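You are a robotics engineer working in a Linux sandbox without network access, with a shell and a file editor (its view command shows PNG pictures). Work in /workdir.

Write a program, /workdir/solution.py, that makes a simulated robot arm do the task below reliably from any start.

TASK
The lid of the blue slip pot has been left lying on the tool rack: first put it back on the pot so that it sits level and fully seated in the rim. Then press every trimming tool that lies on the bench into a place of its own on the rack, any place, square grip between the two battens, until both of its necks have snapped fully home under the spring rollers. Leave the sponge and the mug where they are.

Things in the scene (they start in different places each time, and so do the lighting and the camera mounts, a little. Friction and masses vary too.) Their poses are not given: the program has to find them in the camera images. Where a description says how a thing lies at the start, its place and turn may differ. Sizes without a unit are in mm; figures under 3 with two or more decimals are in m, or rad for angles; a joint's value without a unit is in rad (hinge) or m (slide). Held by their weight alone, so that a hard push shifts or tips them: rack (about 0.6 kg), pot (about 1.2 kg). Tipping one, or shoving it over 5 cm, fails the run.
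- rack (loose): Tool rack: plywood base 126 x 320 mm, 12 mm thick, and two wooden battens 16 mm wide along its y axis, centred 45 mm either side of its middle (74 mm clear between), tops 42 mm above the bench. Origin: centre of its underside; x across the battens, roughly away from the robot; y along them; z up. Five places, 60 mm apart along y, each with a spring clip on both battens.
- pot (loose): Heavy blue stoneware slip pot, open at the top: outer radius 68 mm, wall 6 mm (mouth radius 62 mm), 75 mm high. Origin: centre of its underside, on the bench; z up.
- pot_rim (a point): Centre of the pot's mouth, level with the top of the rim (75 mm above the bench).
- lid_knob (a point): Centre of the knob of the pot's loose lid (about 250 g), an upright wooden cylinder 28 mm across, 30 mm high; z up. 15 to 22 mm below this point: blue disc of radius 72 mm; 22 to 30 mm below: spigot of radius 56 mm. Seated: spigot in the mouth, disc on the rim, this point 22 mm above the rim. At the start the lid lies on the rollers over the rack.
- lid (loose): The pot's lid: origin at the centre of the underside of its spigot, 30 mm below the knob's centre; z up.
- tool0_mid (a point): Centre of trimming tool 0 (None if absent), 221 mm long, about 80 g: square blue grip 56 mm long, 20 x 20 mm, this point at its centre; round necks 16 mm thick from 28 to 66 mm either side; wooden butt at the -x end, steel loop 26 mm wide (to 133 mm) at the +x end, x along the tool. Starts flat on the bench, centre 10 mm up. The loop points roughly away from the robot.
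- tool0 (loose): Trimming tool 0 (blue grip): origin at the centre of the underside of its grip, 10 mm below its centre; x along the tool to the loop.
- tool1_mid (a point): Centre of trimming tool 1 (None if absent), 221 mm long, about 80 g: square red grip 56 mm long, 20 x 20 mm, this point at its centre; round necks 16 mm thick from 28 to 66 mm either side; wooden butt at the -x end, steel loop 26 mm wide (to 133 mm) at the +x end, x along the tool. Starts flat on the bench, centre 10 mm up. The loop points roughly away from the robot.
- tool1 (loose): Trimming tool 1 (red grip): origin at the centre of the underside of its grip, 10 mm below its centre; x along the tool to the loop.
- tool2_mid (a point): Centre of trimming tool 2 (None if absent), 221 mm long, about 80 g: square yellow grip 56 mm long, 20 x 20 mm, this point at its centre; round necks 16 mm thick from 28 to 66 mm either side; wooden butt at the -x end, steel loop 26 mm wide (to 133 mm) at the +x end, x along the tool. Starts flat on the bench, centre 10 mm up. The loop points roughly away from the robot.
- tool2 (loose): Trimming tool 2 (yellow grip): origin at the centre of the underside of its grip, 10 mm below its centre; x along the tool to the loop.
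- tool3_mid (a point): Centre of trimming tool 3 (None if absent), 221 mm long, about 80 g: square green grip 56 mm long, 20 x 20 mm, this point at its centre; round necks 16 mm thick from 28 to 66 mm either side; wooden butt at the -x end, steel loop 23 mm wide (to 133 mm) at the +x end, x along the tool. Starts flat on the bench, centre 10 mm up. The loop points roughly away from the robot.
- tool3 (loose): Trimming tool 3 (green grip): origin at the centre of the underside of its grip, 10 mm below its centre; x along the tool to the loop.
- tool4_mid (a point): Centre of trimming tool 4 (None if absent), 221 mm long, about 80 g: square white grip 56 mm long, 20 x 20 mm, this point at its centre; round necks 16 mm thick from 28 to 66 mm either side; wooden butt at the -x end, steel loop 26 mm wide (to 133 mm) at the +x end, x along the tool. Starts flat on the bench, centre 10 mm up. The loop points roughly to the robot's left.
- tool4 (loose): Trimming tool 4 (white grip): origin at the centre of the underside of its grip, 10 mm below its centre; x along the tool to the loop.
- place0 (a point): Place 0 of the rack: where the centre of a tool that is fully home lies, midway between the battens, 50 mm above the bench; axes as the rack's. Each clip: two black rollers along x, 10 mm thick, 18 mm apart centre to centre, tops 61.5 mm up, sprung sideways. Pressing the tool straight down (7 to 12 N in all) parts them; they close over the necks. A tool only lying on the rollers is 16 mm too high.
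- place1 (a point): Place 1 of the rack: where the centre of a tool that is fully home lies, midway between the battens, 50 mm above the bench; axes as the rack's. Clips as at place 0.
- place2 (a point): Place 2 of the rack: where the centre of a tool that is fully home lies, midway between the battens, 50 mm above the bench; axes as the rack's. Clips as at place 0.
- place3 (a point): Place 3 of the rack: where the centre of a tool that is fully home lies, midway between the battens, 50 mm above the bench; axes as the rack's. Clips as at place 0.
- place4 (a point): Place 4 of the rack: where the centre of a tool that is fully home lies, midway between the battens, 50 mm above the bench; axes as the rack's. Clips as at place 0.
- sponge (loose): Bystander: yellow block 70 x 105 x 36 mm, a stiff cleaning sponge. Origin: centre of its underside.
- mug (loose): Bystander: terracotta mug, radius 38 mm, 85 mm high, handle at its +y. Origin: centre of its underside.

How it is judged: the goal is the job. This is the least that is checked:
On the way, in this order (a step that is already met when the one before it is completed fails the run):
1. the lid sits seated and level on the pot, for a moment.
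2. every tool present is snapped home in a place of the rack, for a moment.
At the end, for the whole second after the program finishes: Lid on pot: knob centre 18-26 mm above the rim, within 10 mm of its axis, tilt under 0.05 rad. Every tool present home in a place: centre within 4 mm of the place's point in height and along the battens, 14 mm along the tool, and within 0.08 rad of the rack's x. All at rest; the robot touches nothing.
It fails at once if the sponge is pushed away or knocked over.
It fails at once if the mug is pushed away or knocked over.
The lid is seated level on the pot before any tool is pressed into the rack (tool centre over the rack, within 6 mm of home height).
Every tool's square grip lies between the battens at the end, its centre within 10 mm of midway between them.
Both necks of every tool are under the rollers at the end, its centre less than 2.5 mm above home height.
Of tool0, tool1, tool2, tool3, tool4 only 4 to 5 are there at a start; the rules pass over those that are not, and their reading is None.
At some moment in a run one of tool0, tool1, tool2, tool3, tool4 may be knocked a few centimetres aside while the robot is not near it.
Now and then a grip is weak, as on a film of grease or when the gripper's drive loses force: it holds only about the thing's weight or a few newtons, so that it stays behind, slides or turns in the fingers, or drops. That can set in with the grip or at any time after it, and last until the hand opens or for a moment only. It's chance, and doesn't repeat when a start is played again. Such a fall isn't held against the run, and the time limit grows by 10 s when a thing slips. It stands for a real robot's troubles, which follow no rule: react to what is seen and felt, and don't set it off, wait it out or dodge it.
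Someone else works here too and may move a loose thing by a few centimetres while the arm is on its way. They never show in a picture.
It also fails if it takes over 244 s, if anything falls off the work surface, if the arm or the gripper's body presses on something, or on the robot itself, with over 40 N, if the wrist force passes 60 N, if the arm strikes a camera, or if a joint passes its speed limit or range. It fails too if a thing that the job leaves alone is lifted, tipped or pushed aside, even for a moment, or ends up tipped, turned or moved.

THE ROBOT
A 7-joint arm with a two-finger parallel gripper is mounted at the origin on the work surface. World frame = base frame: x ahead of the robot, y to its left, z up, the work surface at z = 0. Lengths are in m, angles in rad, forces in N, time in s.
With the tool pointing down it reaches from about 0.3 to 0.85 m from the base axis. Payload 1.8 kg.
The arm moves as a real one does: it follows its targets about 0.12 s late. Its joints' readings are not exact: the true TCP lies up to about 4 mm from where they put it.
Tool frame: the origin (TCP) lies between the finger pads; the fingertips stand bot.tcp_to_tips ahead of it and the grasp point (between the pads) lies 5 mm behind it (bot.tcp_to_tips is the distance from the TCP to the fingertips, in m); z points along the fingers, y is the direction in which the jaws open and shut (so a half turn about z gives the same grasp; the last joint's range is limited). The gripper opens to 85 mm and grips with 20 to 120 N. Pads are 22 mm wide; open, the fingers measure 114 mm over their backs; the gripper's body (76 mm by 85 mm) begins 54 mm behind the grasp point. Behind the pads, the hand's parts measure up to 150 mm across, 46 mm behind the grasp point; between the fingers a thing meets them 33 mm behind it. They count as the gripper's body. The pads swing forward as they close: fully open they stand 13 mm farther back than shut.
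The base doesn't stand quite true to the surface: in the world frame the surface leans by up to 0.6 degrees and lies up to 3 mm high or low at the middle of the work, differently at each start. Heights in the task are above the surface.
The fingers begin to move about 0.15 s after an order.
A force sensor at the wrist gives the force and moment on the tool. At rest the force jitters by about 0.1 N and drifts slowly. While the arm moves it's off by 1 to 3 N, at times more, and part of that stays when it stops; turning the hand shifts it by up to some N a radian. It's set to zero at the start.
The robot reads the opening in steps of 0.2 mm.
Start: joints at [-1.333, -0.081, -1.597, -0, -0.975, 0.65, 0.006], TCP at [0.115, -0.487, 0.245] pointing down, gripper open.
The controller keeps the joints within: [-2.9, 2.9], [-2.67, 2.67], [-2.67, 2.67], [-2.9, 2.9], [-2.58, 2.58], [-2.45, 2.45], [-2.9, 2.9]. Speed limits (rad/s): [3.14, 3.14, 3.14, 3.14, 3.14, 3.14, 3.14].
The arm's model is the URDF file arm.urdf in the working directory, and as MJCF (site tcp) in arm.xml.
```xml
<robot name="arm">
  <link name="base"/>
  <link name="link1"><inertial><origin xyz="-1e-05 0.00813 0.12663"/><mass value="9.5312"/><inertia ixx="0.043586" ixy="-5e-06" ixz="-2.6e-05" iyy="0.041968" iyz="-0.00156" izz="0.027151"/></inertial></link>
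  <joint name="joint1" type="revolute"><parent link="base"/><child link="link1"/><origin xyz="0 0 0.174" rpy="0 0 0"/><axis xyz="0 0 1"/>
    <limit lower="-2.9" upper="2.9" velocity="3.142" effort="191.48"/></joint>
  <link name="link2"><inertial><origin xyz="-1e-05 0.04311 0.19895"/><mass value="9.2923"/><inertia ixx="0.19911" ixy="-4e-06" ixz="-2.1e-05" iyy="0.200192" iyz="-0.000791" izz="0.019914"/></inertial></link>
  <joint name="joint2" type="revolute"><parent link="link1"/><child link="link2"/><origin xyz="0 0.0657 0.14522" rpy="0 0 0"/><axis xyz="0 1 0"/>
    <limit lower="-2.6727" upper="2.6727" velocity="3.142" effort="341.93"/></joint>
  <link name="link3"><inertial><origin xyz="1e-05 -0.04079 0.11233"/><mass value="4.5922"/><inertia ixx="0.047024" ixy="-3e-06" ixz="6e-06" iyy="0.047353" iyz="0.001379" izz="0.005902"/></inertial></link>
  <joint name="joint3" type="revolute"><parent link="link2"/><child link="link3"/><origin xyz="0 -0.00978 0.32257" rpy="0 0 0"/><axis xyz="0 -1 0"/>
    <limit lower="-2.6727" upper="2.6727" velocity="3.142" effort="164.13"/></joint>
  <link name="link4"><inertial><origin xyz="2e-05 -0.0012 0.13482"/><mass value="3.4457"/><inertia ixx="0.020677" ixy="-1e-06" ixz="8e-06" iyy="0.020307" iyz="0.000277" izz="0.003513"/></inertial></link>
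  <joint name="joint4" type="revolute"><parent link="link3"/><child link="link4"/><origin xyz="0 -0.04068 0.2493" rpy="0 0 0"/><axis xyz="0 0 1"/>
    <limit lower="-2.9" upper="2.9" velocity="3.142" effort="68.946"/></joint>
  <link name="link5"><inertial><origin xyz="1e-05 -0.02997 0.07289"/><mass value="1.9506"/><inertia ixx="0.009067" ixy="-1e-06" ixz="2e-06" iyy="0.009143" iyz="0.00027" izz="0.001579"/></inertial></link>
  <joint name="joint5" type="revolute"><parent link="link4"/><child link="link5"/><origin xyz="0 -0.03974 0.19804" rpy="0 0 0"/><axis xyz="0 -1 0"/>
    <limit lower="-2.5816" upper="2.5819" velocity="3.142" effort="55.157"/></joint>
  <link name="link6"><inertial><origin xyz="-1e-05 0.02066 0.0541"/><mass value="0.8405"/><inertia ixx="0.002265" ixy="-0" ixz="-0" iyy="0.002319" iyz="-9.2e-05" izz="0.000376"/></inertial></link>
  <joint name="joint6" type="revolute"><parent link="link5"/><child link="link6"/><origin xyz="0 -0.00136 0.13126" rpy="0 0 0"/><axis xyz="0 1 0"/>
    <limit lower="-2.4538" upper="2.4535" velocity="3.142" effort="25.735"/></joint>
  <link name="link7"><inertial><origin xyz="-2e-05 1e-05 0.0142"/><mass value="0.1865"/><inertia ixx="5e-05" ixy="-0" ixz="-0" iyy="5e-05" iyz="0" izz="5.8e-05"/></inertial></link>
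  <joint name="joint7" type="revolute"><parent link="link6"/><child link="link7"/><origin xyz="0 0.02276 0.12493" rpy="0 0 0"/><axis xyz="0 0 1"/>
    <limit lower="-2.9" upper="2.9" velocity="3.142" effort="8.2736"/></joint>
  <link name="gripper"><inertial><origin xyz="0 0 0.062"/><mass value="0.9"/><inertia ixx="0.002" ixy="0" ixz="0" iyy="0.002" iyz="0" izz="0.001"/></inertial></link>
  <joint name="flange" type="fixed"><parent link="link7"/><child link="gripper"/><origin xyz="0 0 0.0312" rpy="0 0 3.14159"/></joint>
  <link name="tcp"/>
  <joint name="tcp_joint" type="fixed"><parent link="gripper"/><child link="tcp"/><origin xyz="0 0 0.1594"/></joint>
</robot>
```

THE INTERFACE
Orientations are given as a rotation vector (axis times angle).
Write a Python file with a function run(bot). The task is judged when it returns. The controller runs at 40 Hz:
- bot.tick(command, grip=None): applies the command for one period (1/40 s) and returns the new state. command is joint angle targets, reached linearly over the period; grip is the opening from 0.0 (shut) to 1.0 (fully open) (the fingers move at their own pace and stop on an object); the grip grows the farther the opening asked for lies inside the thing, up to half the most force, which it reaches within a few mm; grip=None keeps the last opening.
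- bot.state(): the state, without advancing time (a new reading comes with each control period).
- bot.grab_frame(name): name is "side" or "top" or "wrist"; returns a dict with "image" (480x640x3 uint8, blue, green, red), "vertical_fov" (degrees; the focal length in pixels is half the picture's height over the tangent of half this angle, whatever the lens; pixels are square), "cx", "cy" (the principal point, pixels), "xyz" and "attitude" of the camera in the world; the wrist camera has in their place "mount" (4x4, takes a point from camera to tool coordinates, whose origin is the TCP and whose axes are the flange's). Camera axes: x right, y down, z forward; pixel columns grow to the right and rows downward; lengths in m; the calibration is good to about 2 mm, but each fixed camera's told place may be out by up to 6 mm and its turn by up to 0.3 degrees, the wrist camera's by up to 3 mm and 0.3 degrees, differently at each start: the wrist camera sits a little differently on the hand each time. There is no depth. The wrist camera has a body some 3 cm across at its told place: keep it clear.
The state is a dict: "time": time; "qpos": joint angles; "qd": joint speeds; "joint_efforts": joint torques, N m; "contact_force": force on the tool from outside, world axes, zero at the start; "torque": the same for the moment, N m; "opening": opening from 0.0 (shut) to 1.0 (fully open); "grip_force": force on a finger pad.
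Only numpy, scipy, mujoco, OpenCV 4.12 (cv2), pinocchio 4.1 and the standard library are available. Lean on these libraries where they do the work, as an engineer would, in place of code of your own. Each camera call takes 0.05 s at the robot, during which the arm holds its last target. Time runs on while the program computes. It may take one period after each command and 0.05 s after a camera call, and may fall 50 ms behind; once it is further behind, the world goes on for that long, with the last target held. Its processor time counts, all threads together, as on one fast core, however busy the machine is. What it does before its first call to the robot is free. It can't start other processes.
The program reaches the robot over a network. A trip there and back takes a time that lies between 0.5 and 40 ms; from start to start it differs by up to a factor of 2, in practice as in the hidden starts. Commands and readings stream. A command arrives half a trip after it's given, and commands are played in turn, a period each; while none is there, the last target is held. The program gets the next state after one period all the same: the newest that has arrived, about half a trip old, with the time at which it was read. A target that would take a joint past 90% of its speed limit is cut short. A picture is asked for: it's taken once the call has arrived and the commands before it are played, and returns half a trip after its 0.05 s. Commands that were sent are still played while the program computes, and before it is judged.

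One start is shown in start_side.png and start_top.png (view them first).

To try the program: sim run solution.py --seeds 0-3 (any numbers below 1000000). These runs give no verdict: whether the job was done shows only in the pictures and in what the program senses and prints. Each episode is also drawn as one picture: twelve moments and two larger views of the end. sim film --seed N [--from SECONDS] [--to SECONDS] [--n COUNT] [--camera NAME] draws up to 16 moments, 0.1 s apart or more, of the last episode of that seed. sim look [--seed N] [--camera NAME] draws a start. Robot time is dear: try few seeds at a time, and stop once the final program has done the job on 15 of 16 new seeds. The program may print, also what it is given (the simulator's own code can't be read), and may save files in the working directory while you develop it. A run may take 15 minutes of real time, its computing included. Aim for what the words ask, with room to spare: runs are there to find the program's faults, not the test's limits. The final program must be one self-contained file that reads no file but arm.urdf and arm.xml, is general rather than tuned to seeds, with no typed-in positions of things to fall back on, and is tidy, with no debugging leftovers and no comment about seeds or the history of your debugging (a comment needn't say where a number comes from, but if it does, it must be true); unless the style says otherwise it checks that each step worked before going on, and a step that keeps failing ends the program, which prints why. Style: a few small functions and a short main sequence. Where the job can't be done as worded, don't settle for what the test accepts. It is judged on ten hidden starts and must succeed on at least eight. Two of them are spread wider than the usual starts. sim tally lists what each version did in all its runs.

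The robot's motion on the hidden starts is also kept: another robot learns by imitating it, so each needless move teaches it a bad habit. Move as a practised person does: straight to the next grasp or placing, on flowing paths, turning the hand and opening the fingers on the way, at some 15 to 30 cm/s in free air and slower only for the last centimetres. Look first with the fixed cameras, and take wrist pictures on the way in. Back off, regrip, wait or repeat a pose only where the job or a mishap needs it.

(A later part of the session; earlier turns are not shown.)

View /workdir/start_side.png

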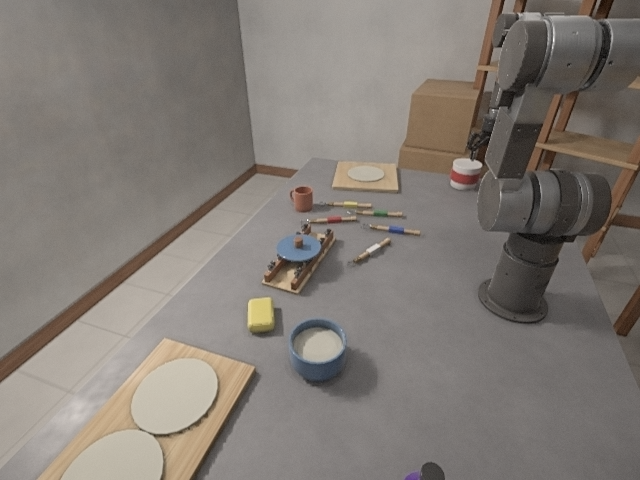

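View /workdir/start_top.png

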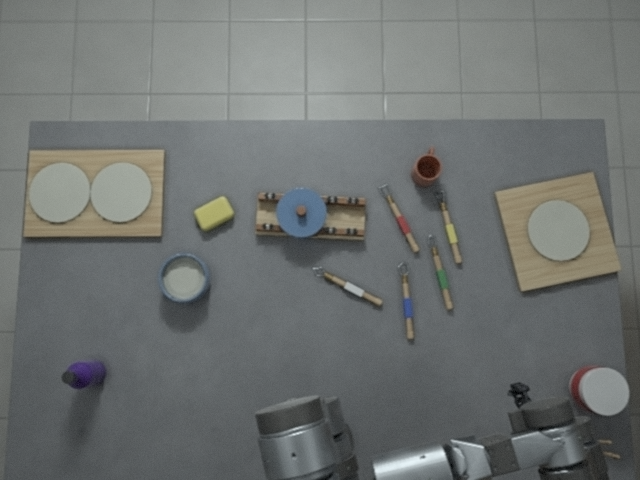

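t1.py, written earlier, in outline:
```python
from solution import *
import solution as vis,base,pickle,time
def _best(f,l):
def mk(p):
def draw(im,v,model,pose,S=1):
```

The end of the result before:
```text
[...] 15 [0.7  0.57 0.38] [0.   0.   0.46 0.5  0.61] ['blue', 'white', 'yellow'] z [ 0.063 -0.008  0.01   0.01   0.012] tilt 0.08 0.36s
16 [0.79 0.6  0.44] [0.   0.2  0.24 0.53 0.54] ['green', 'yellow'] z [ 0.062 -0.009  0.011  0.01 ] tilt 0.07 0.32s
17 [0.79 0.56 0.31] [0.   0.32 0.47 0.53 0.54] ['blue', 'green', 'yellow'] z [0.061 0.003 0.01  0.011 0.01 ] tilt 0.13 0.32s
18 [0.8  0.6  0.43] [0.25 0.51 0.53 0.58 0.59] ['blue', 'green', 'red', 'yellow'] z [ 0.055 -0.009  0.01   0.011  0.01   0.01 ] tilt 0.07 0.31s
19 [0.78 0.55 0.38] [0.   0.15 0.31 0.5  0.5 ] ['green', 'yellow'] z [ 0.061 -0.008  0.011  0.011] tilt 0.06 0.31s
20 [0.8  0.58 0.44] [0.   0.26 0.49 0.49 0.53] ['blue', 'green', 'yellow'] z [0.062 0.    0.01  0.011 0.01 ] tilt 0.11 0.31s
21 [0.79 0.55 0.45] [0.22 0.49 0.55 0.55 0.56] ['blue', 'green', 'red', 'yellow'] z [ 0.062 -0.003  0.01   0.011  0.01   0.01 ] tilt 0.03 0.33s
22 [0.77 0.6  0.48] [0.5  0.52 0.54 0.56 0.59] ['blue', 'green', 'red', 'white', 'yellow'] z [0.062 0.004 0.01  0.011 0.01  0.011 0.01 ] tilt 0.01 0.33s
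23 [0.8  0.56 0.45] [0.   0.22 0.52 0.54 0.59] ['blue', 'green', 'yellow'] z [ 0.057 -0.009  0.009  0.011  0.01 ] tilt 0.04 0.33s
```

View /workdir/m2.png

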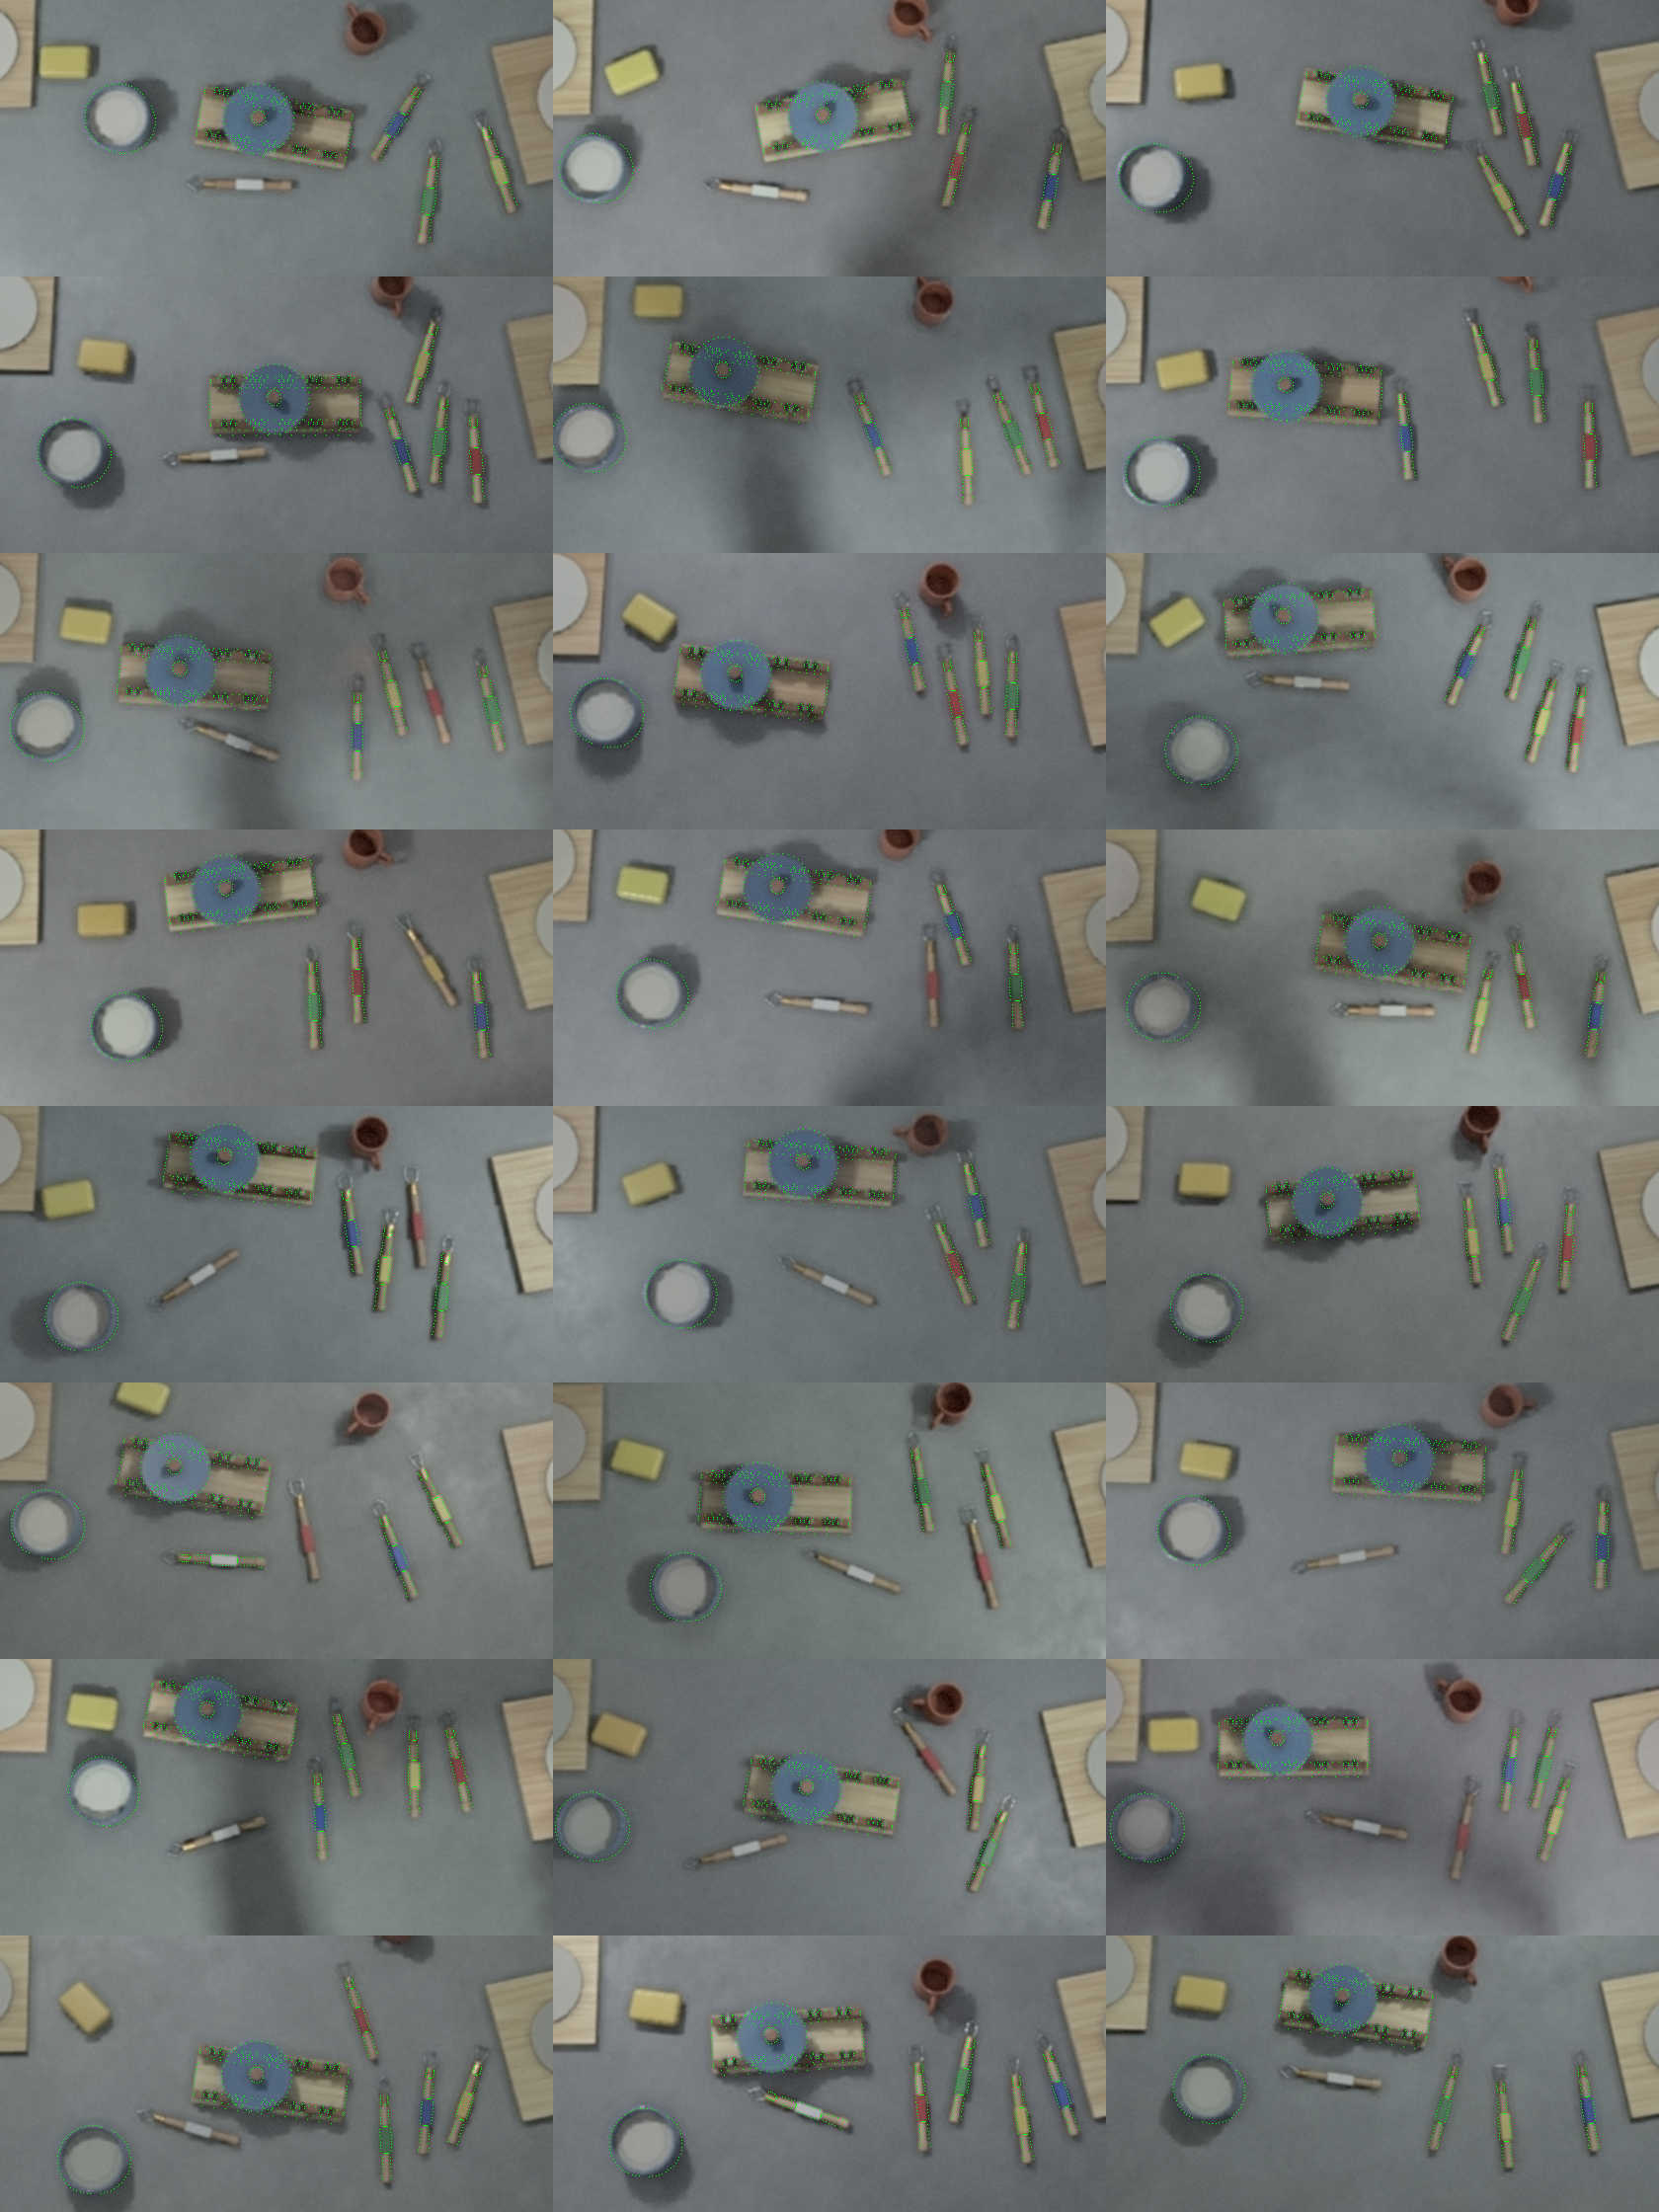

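```bash
cd /workdir; cat > t3.py <<'E'
from t1 import *
_,p1=pickle.load(open('d/p1.pkl','rb'))
for colour in GRIP_CONTRAST:
  print(colour); model=tool_model(colour)
  for i in range(24):
    v=mk(dict(p1[0],image=cv2.imread(f'tops/{i}.png')))[0]
    gx,gy=np.arange(.25,.85,.004),np.arange(-.64,.64,.004)
    plane=np.stack(np.meshgrid(gx,gy,.02),-1)[:,:,0]; c=v.sample(plane)
    spot=(cv2.GaussianBlur(c,(0,0),2)-cv2.GaussianBlur(c,(0,0),5))@np.float32(GRIP_CONTRAST[colour])
    pk=sorted(map(tuple,np.argwhere(spot==cv2.dilate(spot,np.ones((7,7))))),key=lambda p:-spot[p])[:25]
    res=[]
    for r,p in enumerate(pk):
        pose,_=v.search(model,pose_at(*(plane[p]-.01*UP),1.57*(colour=='white')),.005,y=spread(.004,.004),yaw=spread(1.57,.07))
        pose,s=v.search(model,pose,.006,x=spread(.021,.003),y=spread(.002,.002),yaw=spread(.03,.03))
        g=v.sample(to_world(pose,corners(spread(.016,.004),(-.002,0,.002),(.01,)))[None])[0].mean(0)-np.median(c,(0,1))
        res.append((s,r,spot[p],g[2]-g[1],g[1]-g[0],g[1]))
    res.sort(reverse=True); print('  %2d'%i,' | '.join('s%.2f r%2d sp%.2f (%5.2f %5.2f %5.2f)'%x for x in res[:3]))
E
OMP_NUM_THREADS=1 python t3.py
```

```text
blue
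   0 s0.67 r 0 sp0.67 (-0.12 -0.37 -0.32) | s0.33 r12 sp0.18 (-0.15 -0.16 -0.09) | s0.23 r 5 sp0.26 (-0.17 -0.17 -0.11)
   1 s0.66 r 0 sp0.75 (-0.19 -0.40 -0.46) | s0.30 r14 sp0.16 ( 0.01  0.03 -0.44) | s0.28 r17 sp0.15 (-0.16 -0.13  0.04)
   2 s0.66 r 0 sp0.82 (-0.16 -0.43 -0.36) | s0.35 r 5 sp0.22 ( 0.01  0.01 -0.16) | s0.19 r 9 sp0.19 ( 0.01  0.02 -0.16)
   3 s0.67 r 1 sp0.69 (-0.15 -0.37 -0.42) | s0.28 r17 sp0.14 (-0.03  0.01 -0.10) | s0.26 r11 sp0.19 ( 0.00 -0.01 -0.09)
   4 s0.65 r 0 sp0.63 (-0.13 -0.37 -0.21) | s0.27 r 4 sp0.27 (-0.14 -0.18 -0.28) | s0.24 r13 sp0.15 ( 0.00 -0.03  0.08)
   5 s0.64 r 0 sp0.75 (-0.17 -0.41 -0.27) | s0.21 r 2 sp0.27 (-0.20 -0.17 -0.04) | s0.20 r 8 sp0.19 ( 0.01  0.01 -0.11)
   6 s0.61 r 0 sp0.59 (-0.11 -0.34 -0.22) | s0.21 r18 sp0.11 (-0.01 -0.02 -0.10) | s0.21 r 8 sp0.16 (-0.01 -0.02 -0.04)
   7 s0.69 r 0 sp0.74 (-0.17 -0.40 -0.28) | s0.33 r 3 sp0.29 (-0.02  0.01 -0.06) | s0.29 r15 sp0.13 ( 0.00 -0.00 -0.02)
   8 s0.66 r 0 sp0.68 (-0.13 -0.38 -0.22) | s0.34 r13 sp0.16 (-0.13 -0.14 -0.12) | s0.23 r10 sp0.19 (-0.00  0.00  0.14)
   9 s0.64 r 0 sp0.65 (-0.12 -0.35 -0.30) | s0.28 r15 sp0.16 (-0.00 -0.00 -0.07) | s0.24 r 4 sp0.27 (-0.17 -0.19 -0.18)
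  10 s0.66 r 0 sp0.71 (-0.17 -0.39 -0.31) | s0.23 r23 sp0.12 (-0.01 -0.02 -0.11) | s0.22 r 4 sp0.25 (-0.11 -0.16 -0.19)
  11 s0.71 r 0 sp0.82 (-0.18 -0.45 -0.37) | s0.24 r 9 sp0.19 (-0.01 -0.01  0.09) | s0.23 r 3 sp0.27 (-0.12 -0.17 -0.24)
  12 s0.64 r 0 sp0.68 (-0.12 -0.38 -0.21) | s0.29 r20 sp0.13 (-0.01 -0.00 -0.02) | s0.27 r 7 sp0.23 ( 0.00  0.01 -0.09)
  13 s0.63 r 0 sp0.67 (-0.14 -0.36 -0.31) | s0.23 r18 sp0.09 ( 0.00 -0.00 -0.05) | s0.20 r 2 sp0.24 (-0.11 -0.17 -0.13)
  14 s0.62 r 1 sp0.65 (-0.14 -0.34 -0.11) | s0.25 r20 sp0.11 ( 0.00 -0.01  0.12) | s0.23 r 3 sp0.24 (-0.14 -0.14 -0.11)
  15 s0.60 r 1 sp0.66 (-0.11 -0.36 -0.09) | s0.20 r 6 sp0.21 (-0.06 -0.12  0.01) | s0.20 r 0 sp0.83 ( 0.21 -0.51 -0.59)
  16 s0.24 r 9 sp0.21 (-0.00 -0.01  0.07) | s0.23 r 5 sp0.25 (-0.14 -0.20 -0.21) | s0.22 r 4 sp0.26 (-0.11 -0.17 -0.19)
  17 s0.63 r 0 sp0.66 (-0.14 -0.37 -0.38) | s0.21 r 1 sp0.27 (-0.11 -0.17 -0.16) | s0.21 r15 sp0.15 ( 0.01 -0.00 -0.15)
  18 s0.68 r 1 sp0.83 (-0.22 -0.46 -0.31) | s0.26 r18 sp0.13 ( 0.05  0.00 -0.20) | s0.24 r 8 sp0.24 (-0.01 -0.00 -0.01)
  19 s0.29 r 6 sp0.19 ( 0.01 -0.00  0.10) | s0.28 r 7 sp0.18 ( 0.02 -0.00 -0.30) | s0.23 r 2 sp0.24 (-0.15 -0.16 -0.10)
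  20 s0.58 r 0 sp0.59 (-0.12 -0.33 -0.11) | s0.29 r 9 sp0.20 ( 0.01  0.00  0.04) | s0.27 r10 sp0.20 ( 0.01  0.01  0.01)
  21 s0.66 r 0 sp0.68 (-0.15 -0.37 -0.38) | s0.23 r 8 sp0.16 ( 0.01  0.03 -0.09) | s0.21 r 2 sp0.25 (-0.11 -0.14 -0.11)
  22 s0.66 r 0 sp0.74 (-0.17 -0.39 -0.22) | s0.27 r 2 sp0.23 (-0.18 -0.14 -0.01) | s0.24 r 8 sp0.20 ( 0.00 -0.01 -0.07)
  23 s0.67 r 0 sp0.76 (-0.16 -0.40 -0.23) | s0.26 r 2 sp0.27 (-0.16 -0.18 -0.13) | s0.26 r 4 sp0.26 (-0.12 -0.14 -0.15)
red
   0 s0.45 r 6 sp0.17 (-0.12 -0.37 -0.32) | s0.45 r 8 sp0.15 (-0.12 -0.37 -0.31) | s0.30 r10 sp0.13 ( 0.14  0.16 -0.03)
   1 s0.65 r 0 sp0.71 ( 0.55  0.00 -0.48) | s0.42 r16 sp0.12 (-0.19 -0.40 -0.46) | s0.42 r21 sp0.10 (-0.19 -0.40 -0.46)
   2 s0.65 r 0 sp0.80 ( 0.59  0.00 -0.50) | s0.44 r 4 sp0.17 (-0.16 -0.43 -0.35) | s0.44 r 5 sp0.17 (-0.16 -0.43 -0.36)
   3 s0.68 r 1 sp0.80 ( 0.60  0.01 -0.54) | s0.44 r11 sp0.12 (-0.15 -0.37 -0.42) | s0.44 r12 sp0.12 (-0.15 -0.36 -0.42)
   4 s0.70 r 0 sp0.84 ( 0.63 -0.02 -0.40) | s0.44 r14 sp0.12 (-0.13 -0.36 -0.20) | s0.44 r13 sp0.12 (-0.13 -0.37 -0.20)
   5 s0.66 r 0 sp0.82 ( 0.61  0.01 -0.47) | s0.41 r 7 sp0.14 (-0.17 -0.41 -0.27) | s0.41 r 8 sp0.13 (-0.17 -0.41 -0.28)
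   6 s0.63 r 0 sp0.66 ( 0.48 -0.02 -0.35) | s0.42 r 5 sp0.15 (-0.11 -0.34 -0.22) | s0.42 r 6 sp0.15 (-0.11 -0.34 -0.22)
   7 s0.71 r 0 sp0.82 ( 0.64  0.02 -0.43) | s0.45 r 9 sp0.13 (-0.17 -0.40 -0.28) | s0.45 r 8 sp0.13 (-0.17 -0.40 -0.28)
   8 s0.70 r 0 sp0.80 ( 0.59 -0.00 -0.24) | s0.45 r10 sp0.15 (-0.13 -0.38 -0.22) | s0.45 r11 sp0.15 (-0.13 -0.38 -0.22)
   9 s0.63 r 0 sp0.71 ( 0.54 -0.00 -0.47) | s0.42 r11 sp0.14 (-0.13 -0.35 -0.30) | s0.42 r10 sp0.14 (-0.13 -0.35 -0.30)
  10 s0.64 r 0 sp0.61 ( 0.47 -0.01 -0.43) | s0.43 r12 sp0.12 (-0.17 -0.39 -0.31) | s0.43 r14 sp0.11 (-0.17 -0.39 -0.30)
  11 s0.66 r 0 sp0.76 ( 0.57 -0.03 -0.54) | s0.47 r 5 sp0.17 (-0.18 -0.45 -0.37) | s0.47 r 4 sp0.18 (-0.18 -0.45 -0.38)
  12 s0.65 r 0 sp0.68 ( 0.49 -0.01 -0.26) | s0.43 r 4 sp0.16 (-0.12 -0.38 -0.21) | s0.43 r 5 sp0.16 (-0.12 -0.38 -0.21)
  13 s0.66 r 0 sp0.75 ( 0.57  0.00 -0.42) | s0.42 r 7 sp0.13 (-0.15 -0.37 -0.31) | s0.41 r 9 sp0.13 (-0.14 -0.37 -0.31)
  14 s0.66 r 0 sp0.76 ( 0.57 -0.01 -0.34) | s0.40 r 9 sp0.12 (-0.14 -0.34 -0.11) | s0.40 r 8 sp0.12 (-0.14 -0.34 -0.11)
  15 s0.59 r 1 sp0.60 ( 0.45 -0.02 -0.24) | s0.40 r 7 sp0.16 (-0.11 -0.36 -0.09) | s0.40 r 6 sp0.16 (-0.11 -0.36 -0.09)
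  16 s0.66 r 0 sp0.70 ( 0.50 -0.03 -0.24) | s0.39 r24 sp0.05 ( 0.02 -0.03  0.32) | s0.28 r18 sp0.08 ( 0.10  0.14  0.13)
  17 s0.41 r10 sp0.13 (-0.14 -0.37 -0.38) | s0.41 r 8 sp0.14 (-0.14 -0.37 -0.38) | s0.19 r 1 sp0.19 ( 0.34  0.08 -0.88)
  18 s0.67 r 1 sp0.78 ( 0.58 -0.02 -0.47) | s0.42 r11 sp0.13 (-0.22 -0.46 -0.31) | s0.42 r10 sp0.13 (-0.22 -0.46 -0.31)
  19 s0.66 r 0 sp0.66 ( 0.50 -0.00 -0.29) | s0.34 r11 sp0.10 ( 0.00 -0.01  0.11) | s0.30 r16 sp0.09 ( 0.14  0.17  0.12)
  20 s0.58 r 0 sp0.54 ( 0.41  0.00 -0.36) | s0.38 r12 sp0.12 (-0.12 -0.33 -0.11) | s0.38 r11 sp0.12 (-0.12 -0.33 -0.11)
  21 s0.64 r 0 sp0.68 ( 0.53 -0.00 -0.42) | s0.43 r10 sp0.12 (-0.15 -0.37 -0.38) | s0.43 r 9 sp0.13 (-0.15 -0.37 -0.38)
  22 s0.67 r 0 sp0.79 ( 0.61  0.02 -0.40) | s0.42 r 9 sp0.12 (-0.17 -0.39 -0.22) | s0.42 r14 sp0.12 (-0.17 -0.39 -0.22)
  23 s0.44 r 7 sp0.14 (-0.16 -0.40 -0.23) | s0.44 r 5 sp0.14 (-0.16 -0.40 -0.23) | s0.20 r19 sp0.09 (-0.07 -0.10 -0.29)
yellow
   0 s0.65 r 0 sp0.71 (-0.25  0.22 -0.01) | s0.62 r 1 sp0.68 ( 0.07  0.36  0.18) | s0.30 r 5 sp0.37 ( 0.14  0.18  0.04)
   1 s0.66 r 0 sp0.83 (-0.31  0.25  0.00) | s0.43 r10 sp0.29 ( 0.11  0.15 -0.02) | s0.42 r11 sp0.29 ( 0.11  0.15 -0.01)
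   2 s0.67 r 0 sp0.87 (-0.34  0.28 -0.01) | s0.63 r 1 sp0.71 ( 0.09  0.38  0.23) | s0.42 r17 sp0.24 ( 0.12  0.16  0.11)
   3 s0.71 r 0 sp0.95 (-0.35  0.30 -0.02) | s0.63 r 1 sp0.67 ( 0.12  0.36  0.14) | s0.43 r16 sp0.29 ( 0.11  0.15 -0.02)
   4 s0.70 r 0 sp0.87 (-0.32  0.25  0.11) | s0.64 r 1 sp0.63 ( 0.10  0.32  0.35) | s0.40 r 8 sp0.33 ( 0.12  0.11  0.04)
   5 s0.69 r 0 sp0.91 (-0.35  0.29  0.01) | s0.62 r 1 sp0.71 ( 0.10  0.38  0.22) | s0.43 r15 sp0.28 ( 0.10  0.15  0.04)
   6 s0.65 r 0 sp0.75 (-0.29  0.21  0.07) | s0.58 r 1 sp0.58 ( 0.06  0.29  0.21) | s0.37 r11 sp0.26 ( 0.10  0.09 -0.03)
   7 s0.72 r 0 sp0.93 (-0.36  0.30  0.04) | s0.68 r 1 sp0.73 ( 0.07  0.39  0.26) | s0.43 r 9 sp0.35 ( 0.12  0.17  0.05)
   8 s0.70 r 0 sp0.89 (-0.33  0.26  0.20) | s0.67 r 1 sp0.75 ( 0.07  0.36  0.41) | s0.40 r16 sp0.24 ( 0.13  0.13  0.21)
   9 s0.66 r 0 sp0.86 (-0.34  0.27  0.09) | s0.57 r 1 sp0.61 ( 0.11  0.33  0.17) | s0.39 r 9 sp0.35 ( 0.12  0.14  0.02)
  10 s0.69 r 0 sp0.81 (-0.31  0.24 -0.23) | s0.41 r14 sp0.25 ( 0.12  0.14 -0.01) | s0.41 r 8 sp0.35 ( 0.12  0.14 -0.05)
  11 s0.65 r 0 sp0.72 ( 0.04  0.34  0.33) | s0.38 r20 sp0.20 ( 0.12  0.11  0.03) | s0.38 r 8 sp0.30 ( 0.12  0.11  0.00)
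  12 s0.66 r 0 sp0.70 (-0.25  0.21  0.16) | s0.62 r 1 sp0.68 ( 0.07  0.35  0.34) | s0.41 r14 sp0.25 ( 0.13  0.16 -0.41)
  13 s0.66 r 0 sp0.74 (-0.27  0.23 -0.08) | s0.40 r13 sp0.23 ( 0.12  0.14  0.01) | s0.40 r 8 sp0.33 ( 0.12  0.14  0.02)
  14 s0.67 r 0 sp0.89 (-0.35  0.28  0.08) | s0.61 r 1 sp0.64 ( 0.08  0.34  0.27) | s0.40 r 7 sp0.34 ( 0.10  0.13  0.07)
  15 s0.56 r 0 sp0.54 ( 0.05  0.26  0.38) | s0.36 r17 sp0.17 ( 0.11  0.11  0.11) | s0.36 r 6 sp0.29 ( 0.11  0.11  0.11)
  16 s0.65 r 0 sp0.73 (-0.28  0.21 -0.03) | s0.62 r 1 sp0.62 ( 0.07  0.31  0.32) | s0.40 r15 sp0.22 ( 0.12  0.13  0.09)
  17 s0.66 r 0 sp0.82 (-0.31  0.25 -0.00) | s0.60 r 1 sp0.66 ( 0.09  0.34  0.17) | s0.30 r 8 sp0.27 ( 0.11  0.14 -0.07)
  18 s0.65 r 0 sp0.81 (-0.30  0.25 -0.01) | s0.61 r 1 sp0.67 ( 0.07  0.35  0.26) | s0.41 r16 sp0.27 ( 0.11  0.14 -0.09)
  19 s0.59 r 0 sp0.49 (-0.17  0.15  0.20) | s0.58 r 1 sp0.48 ( 0.12  0.27  0.32) | s0.39 r 4 sp0.37 ( 0.14  0.15  0.06)
  20 s0.63 r 0 sp0.80 (-0.30  0.25  0.20) | s0.59 r 1 sp0.62 ( 0.06  0.32  0.35) | s0.38 r16 sp0.24 ( 0.09  0.12  0.02)
  21 s0.67 r 0 sp0.78 (-0.29  0.24 -0.12) | s0.61 r 1 sp0.64 ( 0.11  0.34  0.14) | s0.38 r10 sp0.28 ( 0.12  0.13  0.01)
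  22 s0.67 r 0 sp0.93 (-0.36  0.30  0.12) | s0.64 r 1 sp0.73 ( 0.10  0.39  0.25) | s0.43 r14 sp0.27 ( 0.10  0.16  0.17)
  23 s0.65 r 0 sp0.74 (-0.28  0.24  0.03) | s0.62 r 1 sp0.64 ( 0.09  0.35  0.27) | s0.36 r15 sp0.27 ( 0.07  0.12 -0.15)
green
   0 s0.63 r 0 sp0.59 (-0.25  0.23 -0.00) | s0.44 r 9 sp0.11 (-0.12 -0.37 -0.32) | s0.41 r19 sp0.07 ( 0.07  0.36  0.18)
   1 s0.65 r 0 sp0.71 (-0.31  0.25  0.00) | s0.45 r 6 sp0.20 (-0.19 -0.40 -0.46) | s0.38 r23 sp0.08 (-0.02  0.04  0.44)
   2 s0.65 r 0 sp0.77 (-0.34  0.28 -0.01) | s0.41 r11 sp0.14 (-0.16 -0.43 -0.36) | s0.32 r 6 sp0.20 (-0.19 -0.16 -0.05)
   3 s0.70 r 0 sp0.79 (-0.35  0.30 -0.02) | s0.44 r12 sp0.14 (-0.15 -0.37 -0.42) | s0.25 r10 sp0.16 (-0.16 -0.15 -0.19)
   4 s0.68 r 0 sp0.73 (-0.32  0.25  0.11) | s0.43 r 9 sp0.12 (-0.13 -0.37 -0.21) | s0.28 r 7 sp0.18 (-0.15 -0.19 -0.39)
   5 s0.68 r 0 sp0.77 (-0.36  0.29  0.01) | s0.41 r10 sp0.15 (-0.17 -0.41 -0.27) | s0.33 r 8 sp0.16 (-0.19 -0.17 -0.02)
   6 s0.63 r 0 sp0.64 (-0.30  0.21  0.08) | s0.26 r10 sp0.16 (-0.16 -0.18 -0.14) | s0.24 r 7 sp0.18 (-0.17 -0.19 -0.09)
   7 s0.71 r 0 sp0.80 (-0.36  0.30  0.04) | s0.47 r12 sp0.16 (-0.17 -0.40 -0.28) | s0.45 r20 sp0.07 ( 0.07  0.39  0.26)
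   8 s0.68 r 0 sp0.74 (-0.33  0.26  0.20) | s0.44 r11 sp0.08 ( 0.07  0.36  0.41) | s0.42 r 9 sp0.11 (-0.13 -0.38 -0.22)
   9 s0.65 r 0 sp0.75 (-0.34  0.27  0.09) | s0.41 r 9 sp0.12 (-0.12 -0.35 -0.30) | s0.30 r 7 sp0.16 (-0.17 -0.19 -0.10)
  10 s0.67 r 0 sp0.69 (-0.31  0.24 -0.23) | s0.45 r 6 sp0.16 (-0.17 -0.39 -0.31) | s0.26 r 9 sp0.16 (-0.14 -0.18 -0.22)
  11 s0.47 r 9 sp0.17 (-0.18 -0.46 -0.37) | s0.44 r14 sp0.10 ( 0.04  0.34  0.33) | s0.29 r 4 sp0.20 (-0.16 -0.20 -0.24)
  12 s0.65 r 0 sp0.59 (-0.25  0.21  0.16) | s0.40 r15 sp0.09 (-0.12 -0.38 -0.21) | s0.36 r 9 sp0.18 (-0.17 -0.17 -0.11)
  13 s0.64 r 0 sp0.62 (-0.27  0.23 -0.08) | s0.41 r12 sp0.13 (-0.14 -0.36 -0.32) | s0.23 r 1 sp0.27 ( 0.01 -0.01 -0.15)
  14 s0.65 r 0 sp0.76 (-0.35  0.27  0.08) | s0.40 r13 sp0.12 (-0.13 -0.34 -0.10) | s0.30 r 7 sp0.18 (-0.17 -0.17 -0.12)
  15 s0.34 r18 sp0.06 (-0.11 -0.36 -0.10) | s0.22 r10 sp0.09 (-0.07 -0.13  0.05) | s0.21 r 9 sp0.10 (-0.08 -0.14  0.03)
  16 s0.63 r 0 sp0.63 (-0.28  0.21 -0.03) | s0.28 r11 sp0.16 (-0.15 -0.20 -0.20) | s0.26 r10 sp0.17 (-0.14 -0.20 -0.15)
  17 s0.64 r 0 sp0.69 (-0.31  0.25 -0.00) | s0.40 r 9 sp0.11 (-0.14 -0.37 -0.38) | s0.27 r 6 sp0.15 (-0.15 -0.21 -0.17)
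  18 s0.64 r 0 sp0.70 (-0.30  0.25 -0.01) | s0.47 r 6 sp0.21 (-0.22 -0.46 -0.31) | s0.30 r 3 sp0.24 ( 0.01 -0.01 -0.32)
  19 s0.59 r 0 sp0.43 (-0.17  0.15  0.20) | s0.28 r20 sp0.07 ( 0.01 -0.01  0.07) | s0.25 r 3 sp0.24 ( 0.02  0.01 -0.23)
  20 s0.62 r 0 sp0.67 (-0.30  0.25  0.20) | s0.38 r20 sp0.05 ( 0.06  0.32  0.35) | s0.36 r14 sp0.10 (-0.12 -0.33 -0.11)
  21 s0.65 r 0 sp0.66 (-0.29  0.24 -0.12) | s0.44 r 8 sp0.14 (-0.15 -0.37 -0.38) | s0.25 r 5 sp0.15 (-0.15 -0.18 -0.10)
  22 s0.65 r 0 sp0.78 (-0.35  0.29  0.11) | s0.45 r 9 sp0.19 (-0.17 -0.39 -0.22) | s0.28 r13 sp0.16 (-0.15 -0.13  0.06)
  23 s0.64 r 0 sp0.62 (-0.29  0.24  0.03) | s0.43 r 9 sp0.14 (-0.16 -0.40 -0.23) | s0.29 r 8 sp0.15 (-0.14 -0.17 -0.06)
white
   0 s0.72 r11 sp0.55 ( 0.03  0.00  0.35) | s0.71 r12 sp0.54 ( 0.03  0.00  0.35) | s0.68 r 0 sp1.14 (-0.12 -0.37 -0.32)
   1 s0.68 r 6 sp0.61 (-0.02  0.04  0.44) | s0.67 r 0 sp1.39 (-0.18 -0.39 -0.46) | s0.37 r18 sp0.37 ( 0.01 -0.01 -0.13)
   2 s0.66 r 0 sp1.52 (-0.16 -0.43 -0.36) | s0.40 r 4 sp0.98 (-0.19 -0.16 -0.04) | s0.38 r 9 sp0.57 ( 0.07  0.00 -0.19)
   3 s0.70 r 4 sp0.74 ( 0.00  0.03  0.33) | s0.70 r 2 sp1.04 (-0.15 -0.37 -0.42) | s0.36 r11 sp0.51 (-0.00 -0.01 -0.08)
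   4 s0.70 r 0 sp1.04 (-0.13 -0.37 -0.21) | s0.33 r 9 sp0.64 (-0.13 -0.17 -0.31) | s0.30 r20 sp0.34 ( 0.10  0.16  0.03)
   5 s0.69 r 0 sp1.39 (-0.17 -0.41 -0.27) | s0.34 r 4 sp0.77 (-0.19 -0.16 -0.03) | s0.33 r 1 sp1.07 (-0.19 -0.17 -0.07)
   6 s0.66 r 5 sp0.61 (-0.00 -0.03  0.17) | s0.61 r 0 sp0.88 (-0.11 -0.34 -0.22) | s0.35 r 4 sp0.69 (-0.16 -0.18 -0.14)
   7 s0.73 r 0 sp1.25 (-0.17 -0.40 -0.28) | s0.39 r 8 sp0.75 ( 0.01 -0.00 -0.04) | s0.37 r13 sp0.53 ( 0.00 -0.01 -0.02)
   8 s0.68 r15 sp0.47 ( 0.02  0.03  0.22) | s0.66 r 0 sp1.13 (-0.13 -0.38 -0.22) | s0.37 r 1 sp0.89 (-0.14 -0.15 -0.10)
   9 s0.70 r 1 sp1.18 (-0.12 -0.35 -0.31) | s0.40 r 8 sp0.49 ( 0.00 -0.00 -0.06) | s0.38 r 4 sp0.69 (-0.16 -0.19 -0.10)
  10 s0.71 r 0 sp1.33 (-0.17 -0.39 -0.31) | s0.69 r 6 sp0.53 ( 0.00 -0.00  0.36) | s0.36 r 2 sp0.80 (-0.14 -0.18 -0.21)
  11 s0.70 r11 sp0.55 ( 0.01 -0.01  0.38) | s0.68 r 0 sp1.48 (-0.18 -0.46 -0.37) | s0.36 r18 sp0.38 ( 0.11  0.14 -0.01)
  12 s0.70 r14 sp0.56 ( 0.02  0.00  0.32) | s0.70 r15 sp0.55 ( 0.02  0.00  0.32) | s0.70 r 0 sp1.28 (-0.12 -0.38 -0.21)
  13 s0.69 r 0 sp1.19 (-0.14 -0.36 -0.31) | s0.67 r11 sp0.51 ( 0.02 -0.00  0.32) | s0.67 r10 sp0.52 ( 0.02 -0.00  0.32)
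  14 s0.68 r 2 sp1.20 (-0.14 -0.34 -0.11) | s0.38 r13 sp0.51 ( 0.00 -0.00 -0.01) | s0.38 r 7 sp0.75 (-0.17 -0.17 -0.11)
  15 s0.68 r 3 sp0.70 ( 0.03 -0.03  0.34) | s0.66 r 0 sp1.24 (-0.11 -0.36 -0.10) | s0.29 r 1 sp0.78 (-0.05 -0.11  0.04)
  16 s0.69 r10 sp0.54 ( 0.02 -0.03  0.32) | s0.69 r 9 sp0.55 ( 0.02 -0.03  0.32) | s0.41 r 7 sp0.69 (-0.00 -0.01  0.08)
  17 s0.64 r 0 sp1.13 (-0.14 -0.37 -0.38) | s0.62 r17 sp0.37 ( 0.01  0.01  0.28) | s0.35 r 3 sp0.67 (-0.15 -0.21 -0.17)
  18 s0.72 r 0 sp1.51 (-0.22 -0.46 -0.31) | s0.71 r 4 sp0.77 ( 0.01  0.00  0.23) | s0.38 r 7 sp0.69 (-0.15 -0.18 -0.27)
  19 s0.70 r 8 sp0.64 ( 0.02 -0.01  0.34) | s0.70 r 9 sp0.63 ( 0.02 -0.01  0.33) | s0.41 r24 sp0.35 (-0.00 -0.00  0.07)
  20 s0.73 r 6 sp0.71 (-0.01  0.01  0.25) | s0.62 r 0 sp1.06 (-0.12 -0.32 -0.11) | s0.37 r 5 sp0.72 (-0.20 -0.15  0.00)
  21 s0.66 r 5 sp0.60 ( 0.00 -0.00  0.26) | s0.66 r 0 sp1.11 (-0.15 -0.37 -0.38) | s0.35 r 9 sp0.41 ( 0.07  0.15  0.20)
  22 s0.72 r 0 sp1.50 (-0.17 -0.39 -0.22) | s0.69 r 3 sp0.80 ( 0.01  0.02  0.40) | s0.35 r 8 sp0.72 (-0.15 -0.13  0.06)
  23 s0.71 r 0 sp1.32 (-0.16 -0.40 -0.23) | s0.70 r 9 sp0.64 ( 0.02  0.01  0.35) | s0.32 r 7 sp0.73 (-0.16 -0.18 -0.12)
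```

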